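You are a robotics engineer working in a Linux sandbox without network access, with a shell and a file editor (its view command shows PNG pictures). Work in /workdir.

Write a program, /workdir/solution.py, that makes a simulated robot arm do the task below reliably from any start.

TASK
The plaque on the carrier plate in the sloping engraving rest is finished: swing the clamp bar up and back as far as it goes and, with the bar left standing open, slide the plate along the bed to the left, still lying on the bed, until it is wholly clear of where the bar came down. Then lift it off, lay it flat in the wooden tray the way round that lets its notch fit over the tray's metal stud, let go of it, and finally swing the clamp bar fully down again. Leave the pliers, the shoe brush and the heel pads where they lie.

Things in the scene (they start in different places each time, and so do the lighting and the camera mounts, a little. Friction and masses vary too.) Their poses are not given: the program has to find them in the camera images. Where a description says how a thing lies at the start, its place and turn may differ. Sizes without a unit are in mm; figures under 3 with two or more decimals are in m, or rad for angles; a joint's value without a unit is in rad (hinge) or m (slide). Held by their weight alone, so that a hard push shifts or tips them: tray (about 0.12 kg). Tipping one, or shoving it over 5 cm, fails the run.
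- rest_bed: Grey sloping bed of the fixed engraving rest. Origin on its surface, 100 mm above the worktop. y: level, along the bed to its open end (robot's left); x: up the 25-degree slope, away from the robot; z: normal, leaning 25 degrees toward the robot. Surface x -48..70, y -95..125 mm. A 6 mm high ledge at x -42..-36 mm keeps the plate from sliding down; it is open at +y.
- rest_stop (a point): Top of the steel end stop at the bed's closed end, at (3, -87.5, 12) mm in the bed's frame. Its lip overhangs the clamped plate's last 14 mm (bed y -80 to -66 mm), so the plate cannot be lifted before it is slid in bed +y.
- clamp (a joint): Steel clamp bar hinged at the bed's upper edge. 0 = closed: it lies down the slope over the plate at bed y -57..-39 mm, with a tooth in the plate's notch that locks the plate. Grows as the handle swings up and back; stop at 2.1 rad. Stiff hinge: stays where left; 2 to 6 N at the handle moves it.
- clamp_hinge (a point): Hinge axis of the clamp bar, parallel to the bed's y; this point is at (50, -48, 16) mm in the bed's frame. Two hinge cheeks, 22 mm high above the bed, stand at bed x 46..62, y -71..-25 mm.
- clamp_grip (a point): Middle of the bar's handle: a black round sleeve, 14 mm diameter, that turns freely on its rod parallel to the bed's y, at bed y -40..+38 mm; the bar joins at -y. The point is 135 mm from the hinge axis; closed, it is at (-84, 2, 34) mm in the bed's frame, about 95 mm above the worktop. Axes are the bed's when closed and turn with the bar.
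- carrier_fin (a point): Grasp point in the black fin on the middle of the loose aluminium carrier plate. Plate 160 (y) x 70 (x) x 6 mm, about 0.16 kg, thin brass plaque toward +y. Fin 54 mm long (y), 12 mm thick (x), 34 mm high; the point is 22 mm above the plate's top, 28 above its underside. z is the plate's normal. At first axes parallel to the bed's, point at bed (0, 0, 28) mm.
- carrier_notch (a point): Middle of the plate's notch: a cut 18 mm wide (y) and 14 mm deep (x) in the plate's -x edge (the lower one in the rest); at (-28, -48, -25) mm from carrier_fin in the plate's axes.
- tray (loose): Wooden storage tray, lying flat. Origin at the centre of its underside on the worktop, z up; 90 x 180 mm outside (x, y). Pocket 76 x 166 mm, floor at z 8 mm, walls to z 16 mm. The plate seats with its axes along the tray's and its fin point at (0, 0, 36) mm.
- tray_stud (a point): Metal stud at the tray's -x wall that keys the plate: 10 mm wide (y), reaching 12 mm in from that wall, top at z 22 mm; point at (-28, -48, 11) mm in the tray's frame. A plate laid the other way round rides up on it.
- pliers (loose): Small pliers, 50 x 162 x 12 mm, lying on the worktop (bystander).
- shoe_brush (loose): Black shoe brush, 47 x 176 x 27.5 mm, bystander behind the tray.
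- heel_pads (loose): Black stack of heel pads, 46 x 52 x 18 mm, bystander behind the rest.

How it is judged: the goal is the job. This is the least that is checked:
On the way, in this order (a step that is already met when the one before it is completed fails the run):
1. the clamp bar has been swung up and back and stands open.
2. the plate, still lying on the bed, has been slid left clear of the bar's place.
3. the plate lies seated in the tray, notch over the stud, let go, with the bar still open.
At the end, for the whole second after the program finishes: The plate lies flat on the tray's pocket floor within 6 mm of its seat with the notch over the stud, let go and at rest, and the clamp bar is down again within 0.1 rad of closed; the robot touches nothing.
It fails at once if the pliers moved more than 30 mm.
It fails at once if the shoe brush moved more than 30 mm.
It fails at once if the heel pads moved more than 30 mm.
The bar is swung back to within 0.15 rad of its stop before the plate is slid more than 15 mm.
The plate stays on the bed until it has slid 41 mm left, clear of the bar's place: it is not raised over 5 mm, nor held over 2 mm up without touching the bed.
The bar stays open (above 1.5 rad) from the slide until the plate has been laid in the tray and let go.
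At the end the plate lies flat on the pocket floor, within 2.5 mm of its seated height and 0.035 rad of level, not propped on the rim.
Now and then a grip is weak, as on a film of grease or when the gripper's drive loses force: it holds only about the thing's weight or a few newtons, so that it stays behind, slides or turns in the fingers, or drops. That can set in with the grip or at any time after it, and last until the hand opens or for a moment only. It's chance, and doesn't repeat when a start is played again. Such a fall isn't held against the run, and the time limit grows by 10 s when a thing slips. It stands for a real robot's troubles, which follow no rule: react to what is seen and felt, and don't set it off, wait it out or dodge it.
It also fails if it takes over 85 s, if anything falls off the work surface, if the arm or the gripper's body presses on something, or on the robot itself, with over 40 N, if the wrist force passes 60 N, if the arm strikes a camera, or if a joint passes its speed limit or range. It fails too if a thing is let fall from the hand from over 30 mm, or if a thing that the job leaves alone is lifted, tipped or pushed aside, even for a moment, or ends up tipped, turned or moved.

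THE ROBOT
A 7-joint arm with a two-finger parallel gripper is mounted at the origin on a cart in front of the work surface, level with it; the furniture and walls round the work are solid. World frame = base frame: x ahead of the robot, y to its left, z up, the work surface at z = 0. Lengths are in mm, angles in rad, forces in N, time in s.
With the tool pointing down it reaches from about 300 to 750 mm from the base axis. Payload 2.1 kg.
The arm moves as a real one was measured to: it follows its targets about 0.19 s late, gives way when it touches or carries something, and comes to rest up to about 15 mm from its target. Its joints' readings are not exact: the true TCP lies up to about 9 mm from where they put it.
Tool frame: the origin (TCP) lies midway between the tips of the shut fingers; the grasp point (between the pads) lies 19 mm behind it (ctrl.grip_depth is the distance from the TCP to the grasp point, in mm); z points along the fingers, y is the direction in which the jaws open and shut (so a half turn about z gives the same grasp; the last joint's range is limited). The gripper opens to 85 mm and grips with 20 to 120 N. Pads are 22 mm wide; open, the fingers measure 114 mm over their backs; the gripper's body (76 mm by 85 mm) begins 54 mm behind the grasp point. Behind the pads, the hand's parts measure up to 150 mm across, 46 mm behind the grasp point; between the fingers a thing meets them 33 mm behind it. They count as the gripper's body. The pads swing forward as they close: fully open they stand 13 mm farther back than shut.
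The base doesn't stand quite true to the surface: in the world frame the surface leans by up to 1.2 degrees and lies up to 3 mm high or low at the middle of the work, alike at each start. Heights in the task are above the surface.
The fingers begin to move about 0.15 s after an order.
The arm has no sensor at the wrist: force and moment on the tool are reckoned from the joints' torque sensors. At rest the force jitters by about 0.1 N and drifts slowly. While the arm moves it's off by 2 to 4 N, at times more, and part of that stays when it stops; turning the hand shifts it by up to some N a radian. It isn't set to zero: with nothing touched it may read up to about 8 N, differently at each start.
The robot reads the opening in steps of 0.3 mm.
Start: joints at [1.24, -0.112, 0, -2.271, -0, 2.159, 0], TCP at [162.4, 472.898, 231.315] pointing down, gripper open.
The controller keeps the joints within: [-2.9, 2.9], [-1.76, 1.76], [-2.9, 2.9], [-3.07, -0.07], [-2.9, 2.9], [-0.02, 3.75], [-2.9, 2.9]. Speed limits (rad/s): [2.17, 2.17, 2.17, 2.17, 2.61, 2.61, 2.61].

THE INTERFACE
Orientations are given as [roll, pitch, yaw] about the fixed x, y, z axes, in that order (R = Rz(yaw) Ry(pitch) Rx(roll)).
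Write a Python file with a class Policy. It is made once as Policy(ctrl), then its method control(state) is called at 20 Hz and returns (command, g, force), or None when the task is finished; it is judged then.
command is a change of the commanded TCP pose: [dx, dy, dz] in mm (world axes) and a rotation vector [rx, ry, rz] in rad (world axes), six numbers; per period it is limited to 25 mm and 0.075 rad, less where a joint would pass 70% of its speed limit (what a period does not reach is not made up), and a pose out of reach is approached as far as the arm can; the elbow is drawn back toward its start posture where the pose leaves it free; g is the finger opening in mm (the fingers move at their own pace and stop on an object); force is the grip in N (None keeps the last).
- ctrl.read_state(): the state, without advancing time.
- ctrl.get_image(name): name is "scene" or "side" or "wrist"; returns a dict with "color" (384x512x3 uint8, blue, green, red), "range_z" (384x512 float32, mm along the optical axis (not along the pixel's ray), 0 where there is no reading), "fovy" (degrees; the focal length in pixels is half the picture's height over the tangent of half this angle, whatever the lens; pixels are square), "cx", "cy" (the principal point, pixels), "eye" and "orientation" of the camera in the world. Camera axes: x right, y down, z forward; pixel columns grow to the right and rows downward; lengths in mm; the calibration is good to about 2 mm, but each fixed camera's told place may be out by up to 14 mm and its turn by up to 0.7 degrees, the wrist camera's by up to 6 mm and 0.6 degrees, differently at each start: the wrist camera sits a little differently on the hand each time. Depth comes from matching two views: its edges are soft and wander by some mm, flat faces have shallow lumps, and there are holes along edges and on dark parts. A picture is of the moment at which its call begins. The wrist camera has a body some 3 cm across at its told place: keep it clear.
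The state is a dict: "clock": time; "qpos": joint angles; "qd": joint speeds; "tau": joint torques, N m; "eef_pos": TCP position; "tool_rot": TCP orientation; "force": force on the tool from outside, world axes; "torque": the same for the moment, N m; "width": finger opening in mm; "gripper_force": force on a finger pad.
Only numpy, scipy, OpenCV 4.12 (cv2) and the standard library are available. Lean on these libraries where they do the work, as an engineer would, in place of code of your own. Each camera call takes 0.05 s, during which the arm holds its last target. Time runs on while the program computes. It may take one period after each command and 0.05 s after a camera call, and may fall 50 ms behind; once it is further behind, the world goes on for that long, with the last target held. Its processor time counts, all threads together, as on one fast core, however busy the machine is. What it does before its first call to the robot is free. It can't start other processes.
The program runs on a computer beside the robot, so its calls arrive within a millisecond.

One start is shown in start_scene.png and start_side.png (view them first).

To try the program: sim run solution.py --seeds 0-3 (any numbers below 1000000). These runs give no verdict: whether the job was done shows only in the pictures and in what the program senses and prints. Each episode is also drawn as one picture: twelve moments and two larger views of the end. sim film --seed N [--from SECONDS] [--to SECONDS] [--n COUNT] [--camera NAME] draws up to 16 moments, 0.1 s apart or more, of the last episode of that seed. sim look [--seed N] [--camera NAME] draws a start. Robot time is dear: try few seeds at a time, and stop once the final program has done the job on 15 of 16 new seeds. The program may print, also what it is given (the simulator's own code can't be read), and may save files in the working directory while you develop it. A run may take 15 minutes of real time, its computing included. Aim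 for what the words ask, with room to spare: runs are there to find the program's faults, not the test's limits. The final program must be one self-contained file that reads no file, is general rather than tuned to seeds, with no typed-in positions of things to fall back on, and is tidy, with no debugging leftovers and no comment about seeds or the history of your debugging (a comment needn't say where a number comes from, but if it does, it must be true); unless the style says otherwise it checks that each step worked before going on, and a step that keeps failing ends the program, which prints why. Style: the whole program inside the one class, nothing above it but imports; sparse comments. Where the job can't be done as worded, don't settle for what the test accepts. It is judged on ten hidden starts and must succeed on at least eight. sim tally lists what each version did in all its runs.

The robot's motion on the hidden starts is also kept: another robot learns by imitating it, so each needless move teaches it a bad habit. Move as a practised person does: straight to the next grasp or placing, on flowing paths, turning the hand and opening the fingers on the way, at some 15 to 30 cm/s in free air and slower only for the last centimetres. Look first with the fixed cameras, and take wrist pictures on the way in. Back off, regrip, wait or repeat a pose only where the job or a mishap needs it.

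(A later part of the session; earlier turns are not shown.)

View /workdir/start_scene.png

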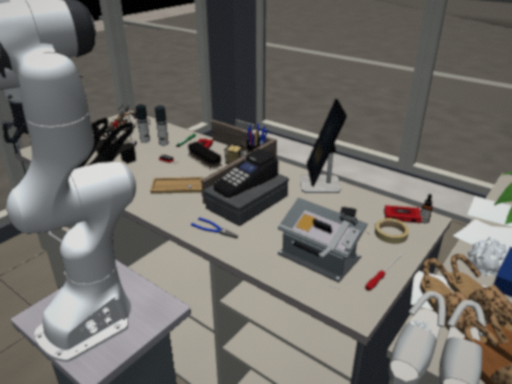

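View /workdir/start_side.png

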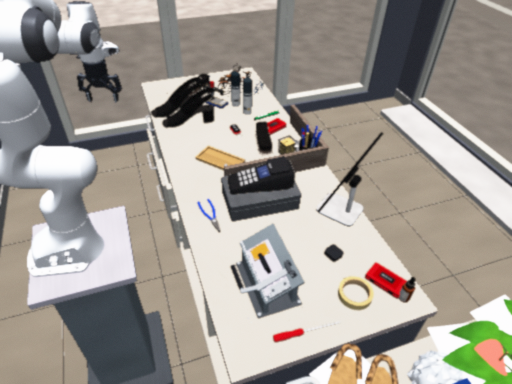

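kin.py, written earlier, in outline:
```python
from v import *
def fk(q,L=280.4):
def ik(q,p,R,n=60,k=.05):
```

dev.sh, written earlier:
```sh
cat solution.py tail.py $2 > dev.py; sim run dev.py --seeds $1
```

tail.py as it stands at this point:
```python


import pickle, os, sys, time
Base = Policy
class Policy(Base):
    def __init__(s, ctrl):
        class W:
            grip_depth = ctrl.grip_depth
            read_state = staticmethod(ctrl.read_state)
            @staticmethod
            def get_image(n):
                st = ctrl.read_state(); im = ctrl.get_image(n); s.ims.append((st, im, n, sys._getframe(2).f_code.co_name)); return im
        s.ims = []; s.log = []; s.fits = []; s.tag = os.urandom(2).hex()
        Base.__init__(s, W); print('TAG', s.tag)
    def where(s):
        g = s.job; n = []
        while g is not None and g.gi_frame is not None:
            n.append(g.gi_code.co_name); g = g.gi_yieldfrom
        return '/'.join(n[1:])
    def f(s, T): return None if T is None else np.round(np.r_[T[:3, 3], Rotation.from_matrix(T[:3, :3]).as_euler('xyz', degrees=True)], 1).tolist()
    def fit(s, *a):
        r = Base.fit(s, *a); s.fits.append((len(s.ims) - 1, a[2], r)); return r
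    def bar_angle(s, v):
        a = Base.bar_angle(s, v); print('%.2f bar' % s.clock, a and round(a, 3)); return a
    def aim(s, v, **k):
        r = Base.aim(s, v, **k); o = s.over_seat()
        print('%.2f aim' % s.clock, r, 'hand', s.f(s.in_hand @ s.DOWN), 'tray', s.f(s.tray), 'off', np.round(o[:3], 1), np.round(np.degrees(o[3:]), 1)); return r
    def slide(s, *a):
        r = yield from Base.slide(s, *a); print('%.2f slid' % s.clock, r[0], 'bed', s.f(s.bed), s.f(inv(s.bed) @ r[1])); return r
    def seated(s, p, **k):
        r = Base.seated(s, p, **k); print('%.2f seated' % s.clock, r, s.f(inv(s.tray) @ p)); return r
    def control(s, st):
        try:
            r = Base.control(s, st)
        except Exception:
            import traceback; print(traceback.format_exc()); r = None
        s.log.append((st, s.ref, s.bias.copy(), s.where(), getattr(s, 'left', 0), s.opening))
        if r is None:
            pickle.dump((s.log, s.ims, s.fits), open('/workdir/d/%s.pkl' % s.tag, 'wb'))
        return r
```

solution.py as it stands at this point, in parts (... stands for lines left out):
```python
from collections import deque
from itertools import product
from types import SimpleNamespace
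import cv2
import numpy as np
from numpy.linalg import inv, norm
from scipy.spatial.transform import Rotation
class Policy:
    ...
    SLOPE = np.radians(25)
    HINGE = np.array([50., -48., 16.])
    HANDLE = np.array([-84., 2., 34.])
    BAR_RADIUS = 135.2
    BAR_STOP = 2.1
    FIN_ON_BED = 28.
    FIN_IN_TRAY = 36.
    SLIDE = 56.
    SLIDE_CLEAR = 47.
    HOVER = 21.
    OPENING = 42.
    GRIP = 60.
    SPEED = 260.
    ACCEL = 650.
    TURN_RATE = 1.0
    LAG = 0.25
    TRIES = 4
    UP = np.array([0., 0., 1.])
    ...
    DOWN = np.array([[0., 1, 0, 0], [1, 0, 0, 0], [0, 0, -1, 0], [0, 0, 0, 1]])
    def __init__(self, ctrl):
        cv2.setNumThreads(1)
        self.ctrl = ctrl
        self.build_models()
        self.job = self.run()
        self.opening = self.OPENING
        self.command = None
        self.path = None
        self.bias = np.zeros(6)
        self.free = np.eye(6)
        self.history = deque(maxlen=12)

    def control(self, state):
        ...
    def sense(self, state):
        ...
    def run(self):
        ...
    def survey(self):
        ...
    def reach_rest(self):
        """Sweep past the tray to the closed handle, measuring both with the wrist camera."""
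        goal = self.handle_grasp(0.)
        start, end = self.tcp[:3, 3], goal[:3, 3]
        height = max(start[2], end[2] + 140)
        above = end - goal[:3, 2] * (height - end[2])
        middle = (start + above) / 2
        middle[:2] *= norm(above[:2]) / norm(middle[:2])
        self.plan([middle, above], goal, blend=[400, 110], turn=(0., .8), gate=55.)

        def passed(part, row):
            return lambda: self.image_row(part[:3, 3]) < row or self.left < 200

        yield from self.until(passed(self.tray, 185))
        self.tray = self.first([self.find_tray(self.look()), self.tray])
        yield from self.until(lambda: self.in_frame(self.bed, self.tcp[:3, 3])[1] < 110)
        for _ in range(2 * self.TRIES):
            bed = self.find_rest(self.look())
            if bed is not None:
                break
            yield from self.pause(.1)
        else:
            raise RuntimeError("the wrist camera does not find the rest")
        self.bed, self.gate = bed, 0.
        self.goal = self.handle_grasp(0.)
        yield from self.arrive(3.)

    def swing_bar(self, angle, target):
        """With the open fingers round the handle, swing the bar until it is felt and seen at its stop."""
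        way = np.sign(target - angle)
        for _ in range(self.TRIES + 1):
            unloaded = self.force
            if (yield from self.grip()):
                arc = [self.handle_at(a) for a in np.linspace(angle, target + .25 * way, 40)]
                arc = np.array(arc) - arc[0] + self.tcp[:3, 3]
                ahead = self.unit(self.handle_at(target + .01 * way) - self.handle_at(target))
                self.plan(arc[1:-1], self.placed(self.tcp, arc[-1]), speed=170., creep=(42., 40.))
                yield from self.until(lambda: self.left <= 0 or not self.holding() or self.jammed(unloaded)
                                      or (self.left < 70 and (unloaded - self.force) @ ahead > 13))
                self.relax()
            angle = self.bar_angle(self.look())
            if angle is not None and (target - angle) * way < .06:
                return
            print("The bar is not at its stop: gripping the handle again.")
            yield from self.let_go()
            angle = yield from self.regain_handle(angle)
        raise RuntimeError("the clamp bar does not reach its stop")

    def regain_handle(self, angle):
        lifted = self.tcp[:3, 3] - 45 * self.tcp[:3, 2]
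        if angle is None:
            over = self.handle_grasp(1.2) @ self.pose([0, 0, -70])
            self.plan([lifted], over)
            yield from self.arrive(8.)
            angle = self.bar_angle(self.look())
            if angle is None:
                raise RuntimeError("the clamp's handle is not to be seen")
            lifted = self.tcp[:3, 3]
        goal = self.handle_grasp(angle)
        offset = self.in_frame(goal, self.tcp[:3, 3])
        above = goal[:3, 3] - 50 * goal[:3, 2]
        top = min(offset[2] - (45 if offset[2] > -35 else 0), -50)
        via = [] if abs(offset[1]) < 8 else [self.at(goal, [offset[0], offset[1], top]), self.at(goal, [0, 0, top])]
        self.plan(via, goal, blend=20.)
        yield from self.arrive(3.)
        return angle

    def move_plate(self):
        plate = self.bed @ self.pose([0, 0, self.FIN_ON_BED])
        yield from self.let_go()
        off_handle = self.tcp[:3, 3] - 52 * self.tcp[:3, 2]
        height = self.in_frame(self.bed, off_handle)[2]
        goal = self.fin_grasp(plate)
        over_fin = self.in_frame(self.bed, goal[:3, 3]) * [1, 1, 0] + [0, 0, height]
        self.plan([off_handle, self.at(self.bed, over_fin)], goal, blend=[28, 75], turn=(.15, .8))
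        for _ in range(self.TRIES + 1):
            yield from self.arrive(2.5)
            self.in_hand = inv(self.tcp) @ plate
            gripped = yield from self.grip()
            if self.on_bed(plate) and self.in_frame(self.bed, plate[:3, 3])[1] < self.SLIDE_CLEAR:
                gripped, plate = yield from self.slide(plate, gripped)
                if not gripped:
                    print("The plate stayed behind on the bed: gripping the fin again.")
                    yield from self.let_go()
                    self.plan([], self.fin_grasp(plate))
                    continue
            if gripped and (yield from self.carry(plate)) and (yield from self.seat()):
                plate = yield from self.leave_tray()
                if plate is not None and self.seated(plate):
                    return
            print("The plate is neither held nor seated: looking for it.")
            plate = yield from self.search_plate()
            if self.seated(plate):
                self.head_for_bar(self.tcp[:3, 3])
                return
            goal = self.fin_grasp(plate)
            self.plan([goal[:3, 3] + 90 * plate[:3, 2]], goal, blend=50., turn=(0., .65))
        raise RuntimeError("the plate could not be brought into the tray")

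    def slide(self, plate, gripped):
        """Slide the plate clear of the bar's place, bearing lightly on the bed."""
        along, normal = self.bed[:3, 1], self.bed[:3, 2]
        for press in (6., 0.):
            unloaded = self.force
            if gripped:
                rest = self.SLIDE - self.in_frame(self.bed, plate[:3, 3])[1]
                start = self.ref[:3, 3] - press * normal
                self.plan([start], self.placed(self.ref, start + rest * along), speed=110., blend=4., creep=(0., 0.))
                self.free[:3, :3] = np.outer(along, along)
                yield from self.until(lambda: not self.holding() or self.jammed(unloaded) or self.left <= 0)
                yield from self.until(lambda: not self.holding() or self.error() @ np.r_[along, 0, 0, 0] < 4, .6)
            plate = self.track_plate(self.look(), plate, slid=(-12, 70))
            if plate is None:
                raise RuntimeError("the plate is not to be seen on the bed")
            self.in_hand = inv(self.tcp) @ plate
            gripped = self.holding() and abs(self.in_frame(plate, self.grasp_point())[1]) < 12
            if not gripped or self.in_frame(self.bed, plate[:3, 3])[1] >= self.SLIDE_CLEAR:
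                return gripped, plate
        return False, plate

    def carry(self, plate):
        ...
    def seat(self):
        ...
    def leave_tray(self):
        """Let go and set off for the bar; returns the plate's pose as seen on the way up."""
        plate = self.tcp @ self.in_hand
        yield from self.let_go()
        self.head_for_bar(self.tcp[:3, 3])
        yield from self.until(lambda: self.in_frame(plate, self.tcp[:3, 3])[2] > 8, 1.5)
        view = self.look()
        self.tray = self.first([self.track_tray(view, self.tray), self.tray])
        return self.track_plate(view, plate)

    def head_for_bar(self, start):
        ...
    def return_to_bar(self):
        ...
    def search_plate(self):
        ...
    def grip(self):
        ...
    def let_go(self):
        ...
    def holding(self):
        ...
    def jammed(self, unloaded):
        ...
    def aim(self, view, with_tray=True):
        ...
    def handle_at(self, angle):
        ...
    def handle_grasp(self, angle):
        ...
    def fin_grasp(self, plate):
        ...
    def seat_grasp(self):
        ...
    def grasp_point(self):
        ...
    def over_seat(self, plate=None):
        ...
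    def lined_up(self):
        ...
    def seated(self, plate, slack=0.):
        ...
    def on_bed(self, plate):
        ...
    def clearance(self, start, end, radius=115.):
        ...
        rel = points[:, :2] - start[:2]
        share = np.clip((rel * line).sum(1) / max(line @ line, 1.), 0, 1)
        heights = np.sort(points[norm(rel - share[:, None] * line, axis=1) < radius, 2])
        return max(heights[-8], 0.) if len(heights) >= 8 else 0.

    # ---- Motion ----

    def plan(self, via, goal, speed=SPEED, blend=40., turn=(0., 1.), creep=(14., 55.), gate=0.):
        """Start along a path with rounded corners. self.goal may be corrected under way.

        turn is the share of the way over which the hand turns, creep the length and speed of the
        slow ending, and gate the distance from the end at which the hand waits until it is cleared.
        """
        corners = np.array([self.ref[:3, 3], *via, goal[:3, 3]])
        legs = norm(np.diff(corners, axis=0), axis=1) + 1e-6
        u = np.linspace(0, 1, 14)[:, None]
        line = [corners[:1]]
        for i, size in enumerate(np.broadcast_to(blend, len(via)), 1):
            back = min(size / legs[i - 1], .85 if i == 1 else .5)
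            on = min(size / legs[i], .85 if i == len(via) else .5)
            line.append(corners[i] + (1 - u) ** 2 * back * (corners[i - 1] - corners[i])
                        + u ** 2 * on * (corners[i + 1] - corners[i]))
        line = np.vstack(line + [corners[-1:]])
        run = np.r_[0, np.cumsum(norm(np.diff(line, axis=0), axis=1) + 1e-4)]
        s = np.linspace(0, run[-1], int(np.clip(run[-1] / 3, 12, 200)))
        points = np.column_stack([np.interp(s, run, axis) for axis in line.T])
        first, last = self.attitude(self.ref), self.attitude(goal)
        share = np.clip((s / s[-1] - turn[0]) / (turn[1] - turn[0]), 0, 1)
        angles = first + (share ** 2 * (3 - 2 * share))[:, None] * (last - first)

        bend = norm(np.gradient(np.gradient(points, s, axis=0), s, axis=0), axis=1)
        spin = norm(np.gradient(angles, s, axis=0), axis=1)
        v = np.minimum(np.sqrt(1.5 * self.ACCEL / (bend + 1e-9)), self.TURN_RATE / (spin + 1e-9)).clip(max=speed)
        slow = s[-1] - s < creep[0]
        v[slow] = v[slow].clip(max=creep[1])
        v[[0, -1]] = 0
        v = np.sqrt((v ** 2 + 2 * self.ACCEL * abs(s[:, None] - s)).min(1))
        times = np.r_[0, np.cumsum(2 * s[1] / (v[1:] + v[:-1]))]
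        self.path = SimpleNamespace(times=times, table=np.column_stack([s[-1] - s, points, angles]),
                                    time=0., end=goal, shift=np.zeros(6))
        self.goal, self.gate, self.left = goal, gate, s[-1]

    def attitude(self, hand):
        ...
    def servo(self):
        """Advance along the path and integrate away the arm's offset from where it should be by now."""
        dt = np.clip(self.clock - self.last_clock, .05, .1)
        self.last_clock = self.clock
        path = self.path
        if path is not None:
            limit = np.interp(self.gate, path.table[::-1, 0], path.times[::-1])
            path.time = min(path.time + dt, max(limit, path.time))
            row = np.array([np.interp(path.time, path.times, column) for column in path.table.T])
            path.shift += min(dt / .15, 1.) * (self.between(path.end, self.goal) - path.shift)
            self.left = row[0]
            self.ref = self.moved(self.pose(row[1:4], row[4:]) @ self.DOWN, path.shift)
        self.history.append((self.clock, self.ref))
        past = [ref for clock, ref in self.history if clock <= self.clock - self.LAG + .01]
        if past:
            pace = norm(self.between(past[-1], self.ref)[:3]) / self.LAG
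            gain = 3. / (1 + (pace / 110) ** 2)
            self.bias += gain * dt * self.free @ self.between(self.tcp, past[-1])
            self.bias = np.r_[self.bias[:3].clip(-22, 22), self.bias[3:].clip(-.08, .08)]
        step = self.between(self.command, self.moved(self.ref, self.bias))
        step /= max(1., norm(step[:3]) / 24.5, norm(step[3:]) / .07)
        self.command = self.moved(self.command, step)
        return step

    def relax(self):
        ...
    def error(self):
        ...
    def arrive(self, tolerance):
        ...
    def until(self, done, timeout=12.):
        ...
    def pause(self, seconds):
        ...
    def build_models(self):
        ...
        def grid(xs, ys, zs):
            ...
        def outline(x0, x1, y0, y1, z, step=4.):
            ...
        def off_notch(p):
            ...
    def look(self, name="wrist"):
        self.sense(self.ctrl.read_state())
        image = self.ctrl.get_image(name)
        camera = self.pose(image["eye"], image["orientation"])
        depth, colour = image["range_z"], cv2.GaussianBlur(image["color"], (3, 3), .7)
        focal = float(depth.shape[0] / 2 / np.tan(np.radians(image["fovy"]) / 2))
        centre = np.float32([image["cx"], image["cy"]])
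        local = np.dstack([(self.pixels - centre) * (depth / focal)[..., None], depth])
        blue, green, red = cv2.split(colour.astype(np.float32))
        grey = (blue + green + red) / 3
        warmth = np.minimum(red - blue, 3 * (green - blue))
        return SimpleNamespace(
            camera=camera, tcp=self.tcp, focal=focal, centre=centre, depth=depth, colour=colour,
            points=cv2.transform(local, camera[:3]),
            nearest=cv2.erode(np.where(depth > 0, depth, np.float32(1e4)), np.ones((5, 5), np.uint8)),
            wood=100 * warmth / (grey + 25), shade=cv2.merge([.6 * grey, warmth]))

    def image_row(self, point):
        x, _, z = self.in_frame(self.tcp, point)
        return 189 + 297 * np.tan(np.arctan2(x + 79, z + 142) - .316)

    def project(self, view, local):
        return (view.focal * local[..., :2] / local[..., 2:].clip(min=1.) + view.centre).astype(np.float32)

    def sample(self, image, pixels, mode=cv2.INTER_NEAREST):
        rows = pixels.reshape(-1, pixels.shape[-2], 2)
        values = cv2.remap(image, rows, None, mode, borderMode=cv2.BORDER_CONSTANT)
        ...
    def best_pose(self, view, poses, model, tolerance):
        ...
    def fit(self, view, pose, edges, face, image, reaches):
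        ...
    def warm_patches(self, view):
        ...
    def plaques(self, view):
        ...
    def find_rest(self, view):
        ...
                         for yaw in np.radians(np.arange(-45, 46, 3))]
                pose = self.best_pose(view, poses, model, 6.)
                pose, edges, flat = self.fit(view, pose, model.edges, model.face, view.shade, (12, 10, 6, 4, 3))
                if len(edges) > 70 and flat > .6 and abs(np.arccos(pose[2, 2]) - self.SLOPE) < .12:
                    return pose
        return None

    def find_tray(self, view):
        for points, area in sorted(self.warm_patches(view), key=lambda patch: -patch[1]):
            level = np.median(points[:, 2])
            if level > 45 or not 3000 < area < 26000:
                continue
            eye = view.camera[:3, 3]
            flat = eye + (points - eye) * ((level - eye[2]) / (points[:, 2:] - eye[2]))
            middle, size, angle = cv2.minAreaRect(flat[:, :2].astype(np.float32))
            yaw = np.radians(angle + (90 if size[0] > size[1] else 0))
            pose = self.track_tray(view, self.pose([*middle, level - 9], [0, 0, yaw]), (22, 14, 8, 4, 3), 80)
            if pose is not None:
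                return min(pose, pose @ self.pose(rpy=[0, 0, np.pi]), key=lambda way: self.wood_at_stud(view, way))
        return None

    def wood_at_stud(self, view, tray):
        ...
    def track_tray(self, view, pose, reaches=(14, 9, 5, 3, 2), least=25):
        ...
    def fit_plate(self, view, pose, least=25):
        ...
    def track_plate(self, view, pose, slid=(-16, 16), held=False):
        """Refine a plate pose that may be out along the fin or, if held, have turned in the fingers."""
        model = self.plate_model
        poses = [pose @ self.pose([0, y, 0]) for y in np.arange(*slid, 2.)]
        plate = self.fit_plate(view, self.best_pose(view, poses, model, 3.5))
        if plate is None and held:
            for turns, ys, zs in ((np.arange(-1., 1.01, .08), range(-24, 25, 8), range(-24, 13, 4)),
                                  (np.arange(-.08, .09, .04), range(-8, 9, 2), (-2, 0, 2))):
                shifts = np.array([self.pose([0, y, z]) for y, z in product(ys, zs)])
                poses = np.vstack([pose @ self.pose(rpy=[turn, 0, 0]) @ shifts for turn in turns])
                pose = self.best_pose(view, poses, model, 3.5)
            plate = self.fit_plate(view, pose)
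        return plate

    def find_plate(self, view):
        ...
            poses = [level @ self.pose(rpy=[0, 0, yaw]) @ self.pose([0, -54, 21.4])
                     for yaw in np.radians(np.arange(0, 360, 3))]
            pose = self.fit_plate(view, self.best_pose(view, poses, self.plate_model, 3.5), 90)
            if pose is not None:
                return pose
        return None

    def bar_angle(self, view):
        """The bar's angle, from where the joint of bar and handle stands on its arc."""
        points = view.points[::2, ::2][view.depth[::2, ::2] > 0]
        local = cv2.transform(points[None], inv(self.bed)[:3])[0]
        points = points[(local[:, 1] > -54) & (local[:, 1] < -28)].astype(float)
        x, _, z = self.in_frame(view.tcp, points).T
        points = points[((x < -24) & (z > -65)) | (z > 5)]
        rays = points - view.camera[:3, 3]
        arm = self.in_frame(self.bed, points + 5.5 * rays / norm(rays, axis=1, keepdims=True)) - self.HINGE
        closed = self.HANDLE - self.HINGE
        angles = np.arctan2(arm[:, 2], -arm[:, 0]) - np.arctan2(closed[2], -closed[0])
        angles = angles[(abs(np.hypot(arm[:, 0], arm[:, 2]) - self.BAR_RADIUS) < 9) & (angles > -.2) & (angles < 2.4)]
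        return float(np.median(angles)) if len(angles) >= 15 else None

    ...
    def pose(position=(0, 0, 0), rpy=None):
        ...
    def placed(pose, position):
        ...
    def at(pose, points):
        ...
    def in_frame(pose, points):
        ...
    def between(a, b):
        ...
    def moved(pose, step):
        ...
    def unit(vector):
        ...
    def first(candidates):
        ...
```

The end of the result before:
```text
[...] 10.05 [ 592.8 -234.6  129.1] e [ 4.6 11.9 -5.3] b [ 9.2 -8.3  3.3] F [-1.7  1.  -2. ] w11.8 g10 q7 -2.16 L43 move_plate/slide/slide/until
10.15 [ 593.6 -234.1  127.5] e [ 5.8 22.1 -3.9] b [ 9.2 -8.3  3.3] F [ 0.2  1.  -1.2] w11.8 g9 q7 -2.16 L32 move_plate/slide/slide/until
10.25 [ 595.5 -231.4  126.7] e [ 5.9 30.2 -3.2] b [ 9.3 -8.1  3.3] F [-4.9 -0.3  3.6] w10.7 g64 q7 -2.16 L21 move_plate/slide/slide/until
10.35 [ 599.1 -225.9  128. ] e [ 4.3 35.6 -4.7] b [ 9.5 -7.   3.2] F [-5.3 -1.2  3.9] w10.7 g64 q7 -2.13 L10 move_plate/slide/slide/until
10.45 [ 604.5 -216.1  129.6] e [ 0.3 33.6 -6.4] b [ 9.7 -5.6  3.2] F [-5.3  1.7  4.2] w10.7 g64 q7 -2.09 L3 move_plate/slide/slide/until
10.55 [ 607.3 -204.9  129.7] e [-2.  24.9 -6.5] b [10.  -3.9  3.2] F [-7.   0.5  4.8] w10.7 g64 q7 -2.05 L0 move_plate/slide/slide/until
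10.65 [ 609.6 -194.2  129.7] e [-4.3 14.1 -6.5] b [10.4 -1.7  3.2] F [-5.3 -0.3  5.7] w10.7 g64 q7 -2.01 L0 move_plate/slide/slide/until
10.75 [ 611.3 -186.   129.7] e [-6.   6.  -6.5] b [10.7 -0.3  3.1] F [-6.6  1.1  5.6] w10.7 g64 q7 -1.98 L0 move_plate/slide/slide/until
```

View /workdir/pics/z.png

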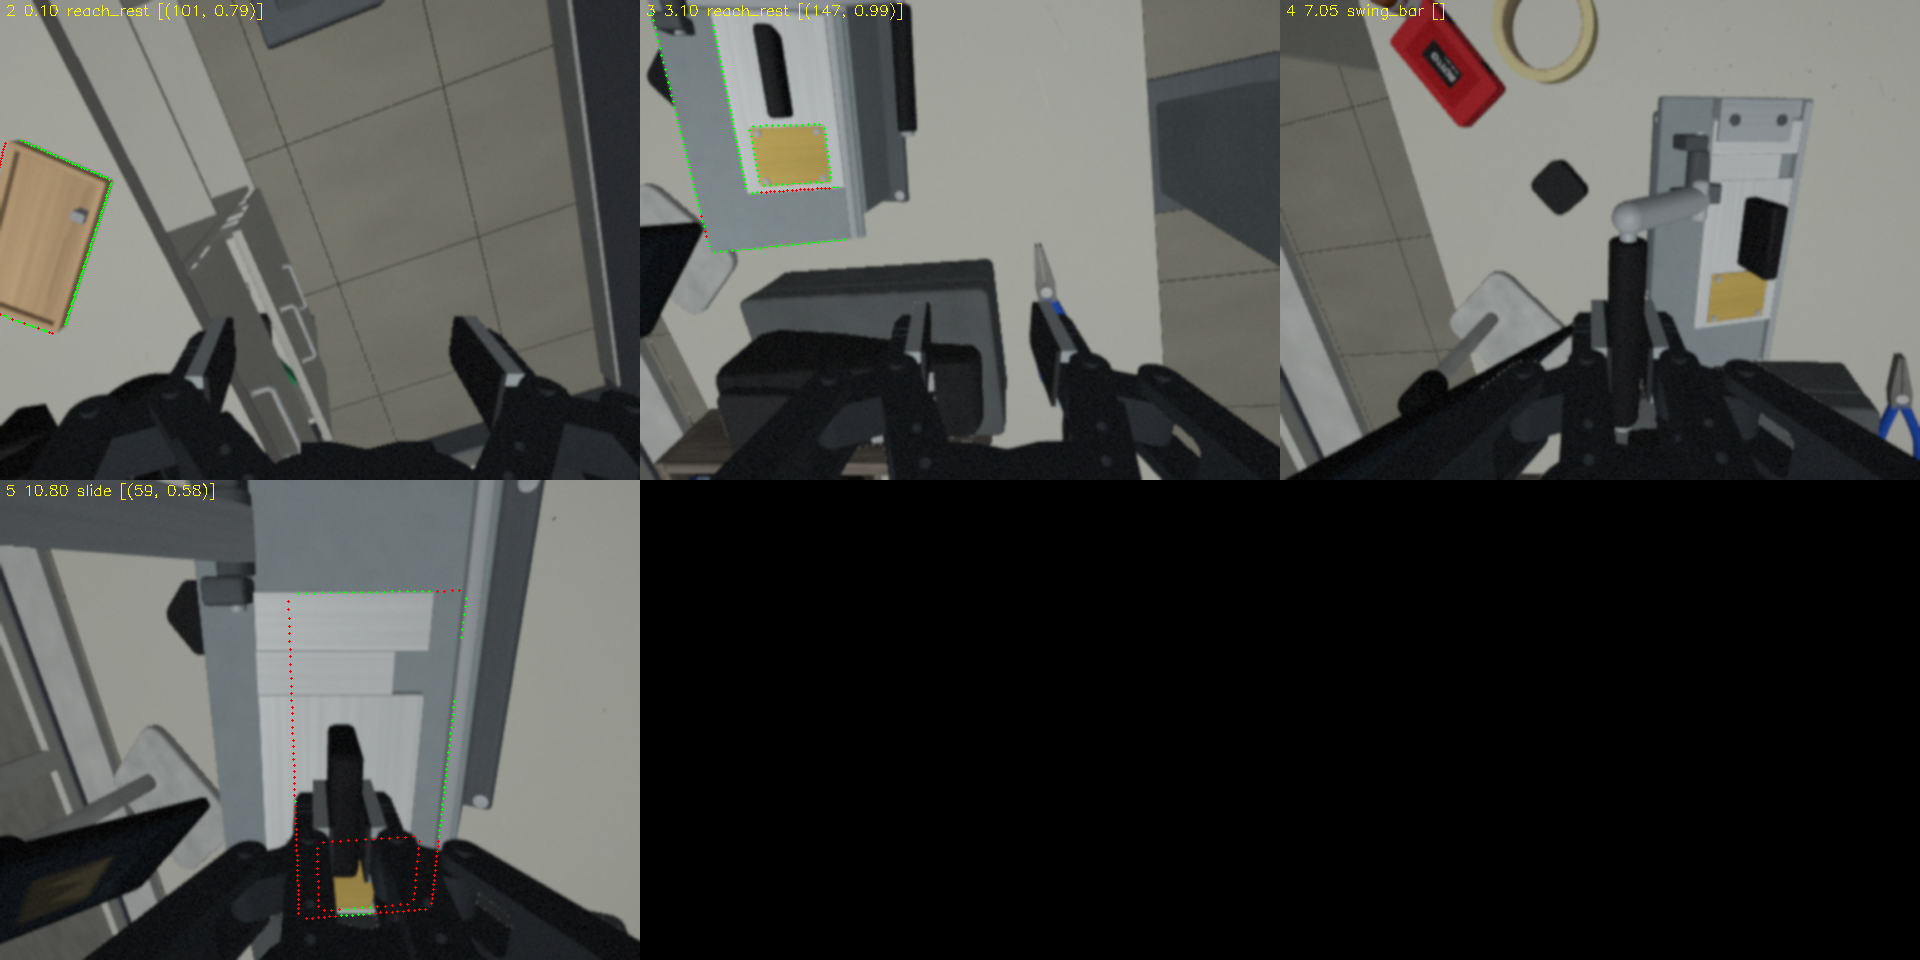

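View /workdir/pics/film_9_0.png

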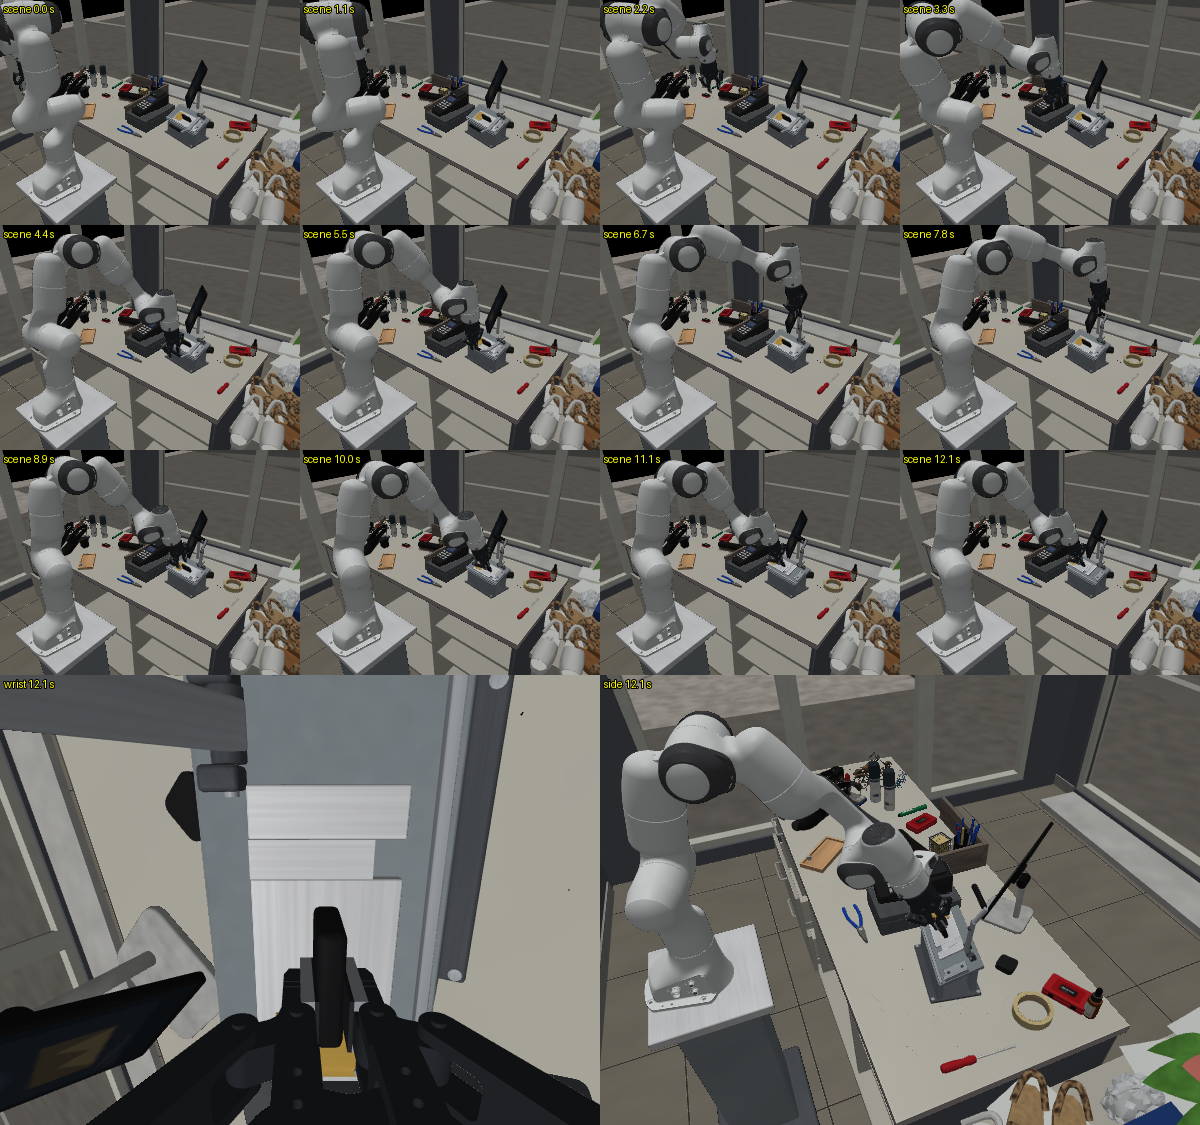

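```bash
cd /workdir; cat > idn.py <<'E'
from kin import *
np.set_printoptions(precision=3,suppress=True,linewidth=200)
for fn in('ex','ex2'):
  log,_=pickle.load(open('d/%s.pkl'%fn,'rb'))
  t=np.array([l[0]['clock'] for l in log]);q=np.array([l[0]['qpos'] for l in log]);qd=np.array([l[0]['qd'] for l in log])
  if fn=='ex2':log=log[:140]
  qa=np.gradient(qd,t,axis=0)
  for d in (1,2,3):
    A=[];b=[]
    for i in range(5,len(log)):
        J=fk(q[i])[2];W=np.array([1,1,1,200,200,200])
        k=np.searchsorted(t,t[i]-.05*d+1e-6)-1
        e=np.r_[log[k][1]-log[i][0]['eef_pos'],(Ro.from_matrix(log[k][2])*Ro.from_euler('xyz',log[i][0]['tool_rot']).inv()).as_rotvec()]
        # last direction of motion
        if i==5:sg=np.zeros(7)
        sg=np.clip(sg+(q[i]-q[i-1])/.002,-1,1)
        A.append(W[:,None]*np.hstack([J*qd[i],J*qa[i],J*sg,J]));b.append(W*e)
    A=np.vstack(A);b=np.concatenate(b);x=np.linalg.lstsq(A,b,rcond=None)[0]
    print(fn,d,(A@x-b).reshape(-1,6).std(0));print(x.reshape(4,7)*np.array([1,1,1000,1000])[:,None])
E
python3 idn.py
```

```text
ex 1 [4.001 2.676 3.324 1.266 2.119 0.934]
[[  0.166   0.195   0.178   0.206   0.169   0.249   0.175]
 [  0.015   0.021   0.013   0.02    0.009   0.017   0.011]
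 [  0.29   11.392   0.203  13.979   8.898   1.775  13.814]
 [-11.212  -5.096   6.83   -1.643  -1.899   0.285  -4.719]]
ex 2 [3.459 2.22  2.777 1.134 1.913 0.804]
[[ 0.121  0.156  0.132  0.163  0.124  0.204  0.129]
 [ 0.01   0.014  0.007  0.012  0.004  0.011  0.006]
 [ 1.796 10.532 -0.242 13.456  9.117  2.814 13.828]
 [-7.554 -4.258  5.095 -0.814 -0.715  0.295 -5.35 ]]
ex 3 [3.064 2.012 2.538 1.044 1.753 0.724]
[[ 0.075  0.113  0.083  0.118  0.078  0.157  0.081]
 [ 0.006  0.008  0.002  0.007  0.001  0.006  0.001]
 [ 2.983  9.923 -0.368 13.179  9.492  3.751 13.972]
 [-4.68  -3.684  3.585 -0.248  0.084  0.304 -5.667]]
ex2 1 [2.62  2.055 2.923 1.556 1.946 1.206]
[[  0.166   0.27    0.174   0.26    0.179   0.264   0.178]
 [  0.01    0.018   0.014   0.012   0.005   0.006   0.01 ]
 [  2.545  -2.716  -2.444   5.272   2.174   1.956  -5.687]
 [-12.588  -8.268   6.142   0.919  -5.574 -11.745 -22.329]]
ex2 2 [2.245 1.641 2.549 1.416 1.641 0.969]
[[  0.122   0.223   0.126   0.208   0.136   0.203   0.132]
 [  0.005   0.012   0.008   0.006   0.001   0.002   0.005]
 [  3.189  -1.968  -2.068   5.933   2.602   5.039   0.613]
 [ -8.367  -7.454   3.781   1.522  -4.425  -8.99  -15.636]]
ex2 3 [2.001 1.47  2.265 1.335 1.4   0.84 ]
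[[  0.077   0.174   0.076   0.155   0.091   0.143   0.085]
 [  0.002   0.006   0.004   0.001  -0.001  -0.001   0.001]
 [  3.705  -1.166  -1.688   6.659   3.155   7.783   5.98 ]
 [ -5.265  -6.885   1.979   1.939  -3.404  -6.73  -10.21 ]]
```

```bash
cd /workdir; cat > ed.py <<'E'
s=open('solution.py').read()
def rep(a,b):
    global s
    assert s.count(a)==1,(s.count(a),a)
    s=s.replace(a,b);open('solution.py','w').write(s)
def span(a,b,new):
    i=s.index(a);j=s.index(b,i);rep(s[i:j],new)
E
python3 - <<'E'
from ed import *
span("        self.history.append((self.clock, self.ref))","        step = self.between(self.command","""        past = [entry for entry in self.history if entry[0] <= self.clock - self.LAG + .01]
        if past:
            _, ref, command = past[-1]
            pace = norm(self.between(ref, self.ref)[:3]) / self.LAG
            gain = 6. / (1 + (pace / 100) ** 2)
            self.bias += gain * dt * self.free @ (self.between(self.tcp, command) - self.bias)
            self.bias = np.r_[self.bias[:3].clip(-22, 22), self.bias[3:].clip(-.08, .08)]
""")
rep("""        self.command = self.moved(self.command, step)
""","""        self.command = self.moved(self.command, step)
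        self.history.append((self.clock, self.ref, self.command))
""")
rep("and integrate away the arm's offset from where it should be by now.","and, in the free directions, make up for the arm's offset from its targets.")
span("\n        def passed(","        yield from self.until(lambda: self.in_frame(self.bed","""        yield from self.until(self.passing_tray)
        self.tray = self.first([self.find_tray(self.look()), self.tray])
""")
rep("""        self.goal = self.handle_grasp(0.)
        yield from self.arrive(3.)
""","""        self.goal = self.handle_grasp(0.)
        yield from self.until(lambda: self.in_frame(self.bed, self.tcp[:3, 3])[1] < 25, 1.)
        self.track_rest(self.look())
        self.goal = self.handle_grasp(0.)
        yield from self.arrive(3.)

    def passing_tray(self):
        behind, aside, _ = self.in_frame(self.tcp, self.tray[:3, 3])
        return aside < 190 or behind > 115 or self.left < 300
""")
span("    def image_row","    def project","")
rep("""            angle = self.bar_angle(self.look())
            if angle is not None and (target - angle) * way < .06:
""","""            view = self.look()
            angle = self.bar_angle(view)
            if angle is not None and (target - angle) * way < .06:
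                self.calibrate(view)
""")
rep("""    def bar_angle(self, view):""","""    def calibrate(self, view):
        \"\"\"A held sleeve lies midway between the pads: that shows the wrist camera's sideways error.\"\"\"
        x, y, z = cv2.transform(view.points[view.depth > 0][None], inv(view.tcp)[:3])[0].T
        sleeve = y[(abs(x + 31) < 6) & (abs(y) < 16) & (z > -45) & (z < 0)]
        if self.holding() and len(sleeve) > 60:
            error = float(np.clip(np.median(sleeve), -7, 7))
            self.camera_error += error
            self.bed = self.placed(self.bed, self.bed[:3, 3] - error * view.tcp[:3, 1])

    def bar_angle(self, view):""")
rep("""        depth, colour = image""","""        if name == "wrist":
            camera[:3, 3] -= self.camera_error * self.tcp[:3, 1]
        depth, colour = image""")
rep("        self.bias = np.zeros(6)\n","        self.camera_error = 0.\n        self.bias = np.zeros(6)\n")
rep("""    def find_tray(self, view):""","""    def track_rest(self, view):
        model = self.rest_model
        pose, edges, flat = self.fit(view, self.bed, model.edges, model.face, view.shade, (7, 5, 3, 3))
        if abs(edges[:, 3:5]).sum(0).min() >= 12 and flat > .6 and norm(self.between(self.bed, pose)[:3]) < 12:
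            self.bed = pose

    def find_tray(self, view):""")
rep("""blend=[28, 75], turn=(.15, .8))
""","""blend=[28, 75], turn=(.1, .7))
        yield from self.until(lambda: self.left < 75)
        self.track_rest(self.look())
        plate = self.bed @ self.pose([0, 0, self.FIN_ON_BED])
        self.goal = self.fin_grasp(plate)
""")
rep("for press in (6., 0.)","for press in (4.5, 0.)")
rep("self.free[:3, :3] = np.outer(along, along)","self.free[:3, :3] = np.eye(3) - np.outer(normal, normal)")
rep("""            plate = self.track_plate(self.look(), plate, slid=(-12, 70))
""","""            view = self.look()
            x, y, _ = self.in_frame(self.bed, self.grasp_point())
            turned = self.between(np.eye(4), inv(self.bed) @ view.tcp @ self.in_hand)[5]
            plate = self.track_plate(view, self.bed @ self.pose([x, y, self.FIN_ON_BED], [0, 0, turned]), slid=(-70, 20))
""")
rep("""        poses = [pose @ self.pose([0, y, 0]) for y in np.arange(*slid, 2.)]""","""        poses = [pose @ self.pose([x, y, 0]) for x in (0, -4, 4) for y in np.arange(*slid, 2.)]""")
rep("creep=(14., 55.)","creep=(20., 60.)")
E
sed -i 's/    def slide(s, \*a):/    def calibrate(s, v):\n        Base.calibrate(s, v); print("cam", round(s.camera_error, 1))\n    def track_rest(s, v):\n        a = s.bed; Base.track_rest(s, v); print("%.2f rest" % s.clock, s.f(inv(a) @ s.bed))\n&/' tail.py
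sh dev.sh 0-1
```

```text
seed 0: ran (30.65 s)
  peaks (forces smoothed over 0.04 s; joint_speed as a share of its limit): {'wrist_N': 14.05, 'joint_speed': 0.68}
  printed:
    TAG 8e9c
    3.50 rest [-2.7, -0.6, -0.9, 0.0, -0.1, 0.3]
    7.20 bar 2.119
    cam -2.1
    8.65 rest [0.1, -2.3, -0.2, -0.5, -0.0, 0.3]
    10.90 slid True bed [595.9, -236.5, 112.5, -1.7, -26.8, -9.4] [10.3, 56.7, 28.1, 0.4, -1.1, 0.2]
    13.40 aim False hand [4.5, -1.0, -12.9, -0.1, 0.3, -0.1] tray [443.8, 416.0, 9.3, 0.9, -1.4, -44.8] off [124.3 -81.1 194.7] [ 1.  -5.8  5.4]
    14.10 aim False hand [4.0, -0.9, -12.8, -0.1, 0.3, -0.1] tray [443.8, 416.0, 9.3, 0.9, -1.4, -44.8] off [  0.6 -11.6 115.2] [-0.6  0.4 -0.1]
    14.60 aim True hand [3.8, -0.7, -12.9, -0.1, 0.3, -0.1] tray [445.8, 410.1, 3.8, 0.7, -1.8, -44.4] off [-3.1 -1.2 39. ] [-0.6  1.  -0.6]
    15.25 aim True hand [3.7, -0.8, -13.0, -0.1, 0.4, -0.1] tray [445.8, 409.9, 3.6, 0.8, -1.8, -44.7] off [ 1.4  2.2 18.3] [-0.  -0.5 -0.3]
    15.90 aim True hand [3.7, -0.8, -13.0, -0.1, 0.5, -0.1] tray [445.7, 409.9, 3.7, 0.8, -1.8, -44.6] off [ 0.9  2.3 16.5] [ 0.1 -0.1 -0. ]
    17.15 aim True hand [3.6, -0.9, -12.9, -0.2, -0.5, -0.1] tray [445.1, 409.9, 3.5, 0.7, -1.8, -44.7] off [ 0.7 -3.8  6.6] [-0.8 -0.2  0.1]
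    17.15 seated False [0.7, -3.8, 42.6, -0.8, -0.2, 0.1]
    The plate has not gone into the pocket: lining it up again.
    18.00 aim True hand [3.8, -0.7, -13.0, -0.1, 0.3, -0.1] tray [445.4, 409.9, 3.9, 0.7, -1.8, -44.6] off [ 0.   1.7 21.9] [ 1.3  0.  -0.2]
    18.55 aim True hand [3.7, -0.8, -13.0, 0.2, -0.2, -0.1] tray [445.0, 410.0, 3.8, 0.8, -1.7, -44.6] off [ 0.4 -5.8 13.1] [-0.5  0.2 -0. ]
    18.55 seated False [0.4, -5.8, 49.1, -0.5, 0.2, -0.0]
    The plate has not gone into the pocket: lining it up again.
    19.50 aim True hand [3.6, -0.8, -12.9, -0.2, 0.4, -0.1] tray [444.6, 409.3, 4.1, 0.7, -1.7, -44.1] off [-0.2 -3.6 26.4] [-0.1 -0.5 -0.4]
    20.15 aim True hand [3.7, -0.8, -13.0, -0.4, 0.4, -0.1] tray [444.7, 409.2, 3.9, 0.8, -1.8, -44.3] off [ 0.1 -1.1 19.9] [-0.2 -0.1  0.1]
    20.75 aim True hand [3.7, -0.8, -12.9, -0.2, 0.3, -0.1] tray [444.2, 409.4, 3.6, 0.7, -1.8, -44.2] off [ 0.2 -0.5  0.9] [-0.1  0.2 -0. ]
    20.75 seated True [0.2, -0.5, 36.9, -0.1, 0.2, -0.0]
    21.55 seated True [0.5, 0.8, 36.4, 0.5, -0.2, -0.4]
    28.15 bar -0.008
    cam -1.9
    Done: the plate is in the tray and the bar is down.
seed 1: ran (25.85 s)
  peaks (forces smoothed over 0.04 s; joint_speed as a share of its limit): {'wrist_N': 16.13, 'joint_speed': 0.7}
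  printed:
    TAG 241f
    3.60 rest [-2.7, 0.6, 0.1, 0.1, 0.2, 0.2]
    7.50 bar 2.102
    cam 2.6
    8.95 rest [0.4, -1.1, 0.4, -0.3, -0.0, 0.4]
    11.25 slid True bed [559.3, -216.8, 109.2, -1.8, -25.9, 12.2] [8.4, 56.6, 28.1, 0.2, -0.6, 0.4]
    13.30 aim False hand [5.3, 0.1, -14.4, -0.3, 11.5, -0.1] tray [569.8, 344.4, 7.0, -0.5, -1.2, 4.3] off [ -30.8 -167.5  168.3] [-1.  -8.7  2.7]
    14.00 aim False hand [5.6, 0.3, -14.6, 0.2, 11.5, -0.1] tray [569.8, 344.4, 7.0, -0.5, -1.2, 4.3] off [ -5.4 -17.8  99.6] [-0.3  0.   0.3]
    14.30 aim True hand [5.7, 0.4, -14.5, 0.1, 11.5, -0.1] tray [565.8, 339.2, 3.7, -0.6, -1.3, 4.5] off [ 1.1 -3.6 35.2] [ 0.   1.1 -0.3]
    14.95 aim True hand [5.4, 0.1, -14.3, -0.2, 11.8, -0.1] tray [565.5, 340.0, 3.5, -0.6, -1.3, 4.6] off [ 6.7 -2.9  7.6] [ 0.2 -0.8 -0.1]
    15.60 aim True hand [5.5, 0.2, -14.4, -0.3, 11.8, 0.0] tray [565.2, 340.1, 3.3, -0.7, -1.3, 4.6] off [4.2 0.1 7.8] [ 0.3 -1.  -0.7]
    16.25 aim True hand [5.4, 0.3, -14.5, -0.3, 11.7, 0.0] tray [565.1, 340.1, 3.3, -0.7, -1.3, 4.6] off [3.  0.8 7.9] [ 0.3 -0.6 -0.1]
    16.75 aim True hand [-2.4, 0.1, -12.7, -0.3, 11.9, -0.1] tray [563.5, 340.2, 3.3, -0.6, -1.2, 4.8] off [ -2.8 -10.    1.1] [-0.2  0.7 -0.1]
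    16.75 seated False [-2.8, -10.0, 37.1, -0.2, 0.7, -0.1]
    The plate has not gone into the pocket: lining it up again.
    17.65 aim True hand [5.5, -0.0, -14.4, -0.4, 11.5, -0.1] tray [560.5, 342.8, 3.5, -0.6, -1.2, 5.3] off [-2.9  1.9  2.1] [-0.7  0.5  0. ]
    18.30 aim True hand [-1.8, 0.1, -12.9, -0.2, 11.5, -0.1] tray [560.4, 342.7, 3.5, -0.6, -1.3, 5.2] off [ 0.9 -9.8  1.6] [-0.5  0.4 -0.4]
    18.95 aim True hand [5.6, 0.4, -14.3, 0.2, 11.3, -0.1] tray [560.1, 343.7, 3.5, -0.6, -1.4, 5.5] off [0.5 2.8 0.6] [-0.1  0.6 -0. ]
    19.60 aim True hand [5.4, 0.2, -14.5, 0.1, 11.6, -0.1] tray [559.9, 343.7, 3.5, -0.6, -1.2, 5.4] off [1.  1.2 0.6] [ 0.5 -0.3  0.1]
    19.65 aim True hand [5.4, 0.3, -14.4, 0.3, 11.6, -0.1] tray [559.9, 343.7, 3.6, -0.6, -1.2, 5.4] off [1.  1.  0.4] [ 0.4 -0.1  0.1]
    19.65 seated True [1.0, 1.0, 36.4, 0.4, -0.1, 0.1]
    20.55 seated True [1.1, 0.4, 36.5, 0.6, -0.0, 0.0]
    Stopped: the hand is blocked on its way
seed 0 drawn, picture: /workdir/pics/film_11_0.png
seed 1 drawn, picture: /workdir/pics/film_11_1.png
2 run
```

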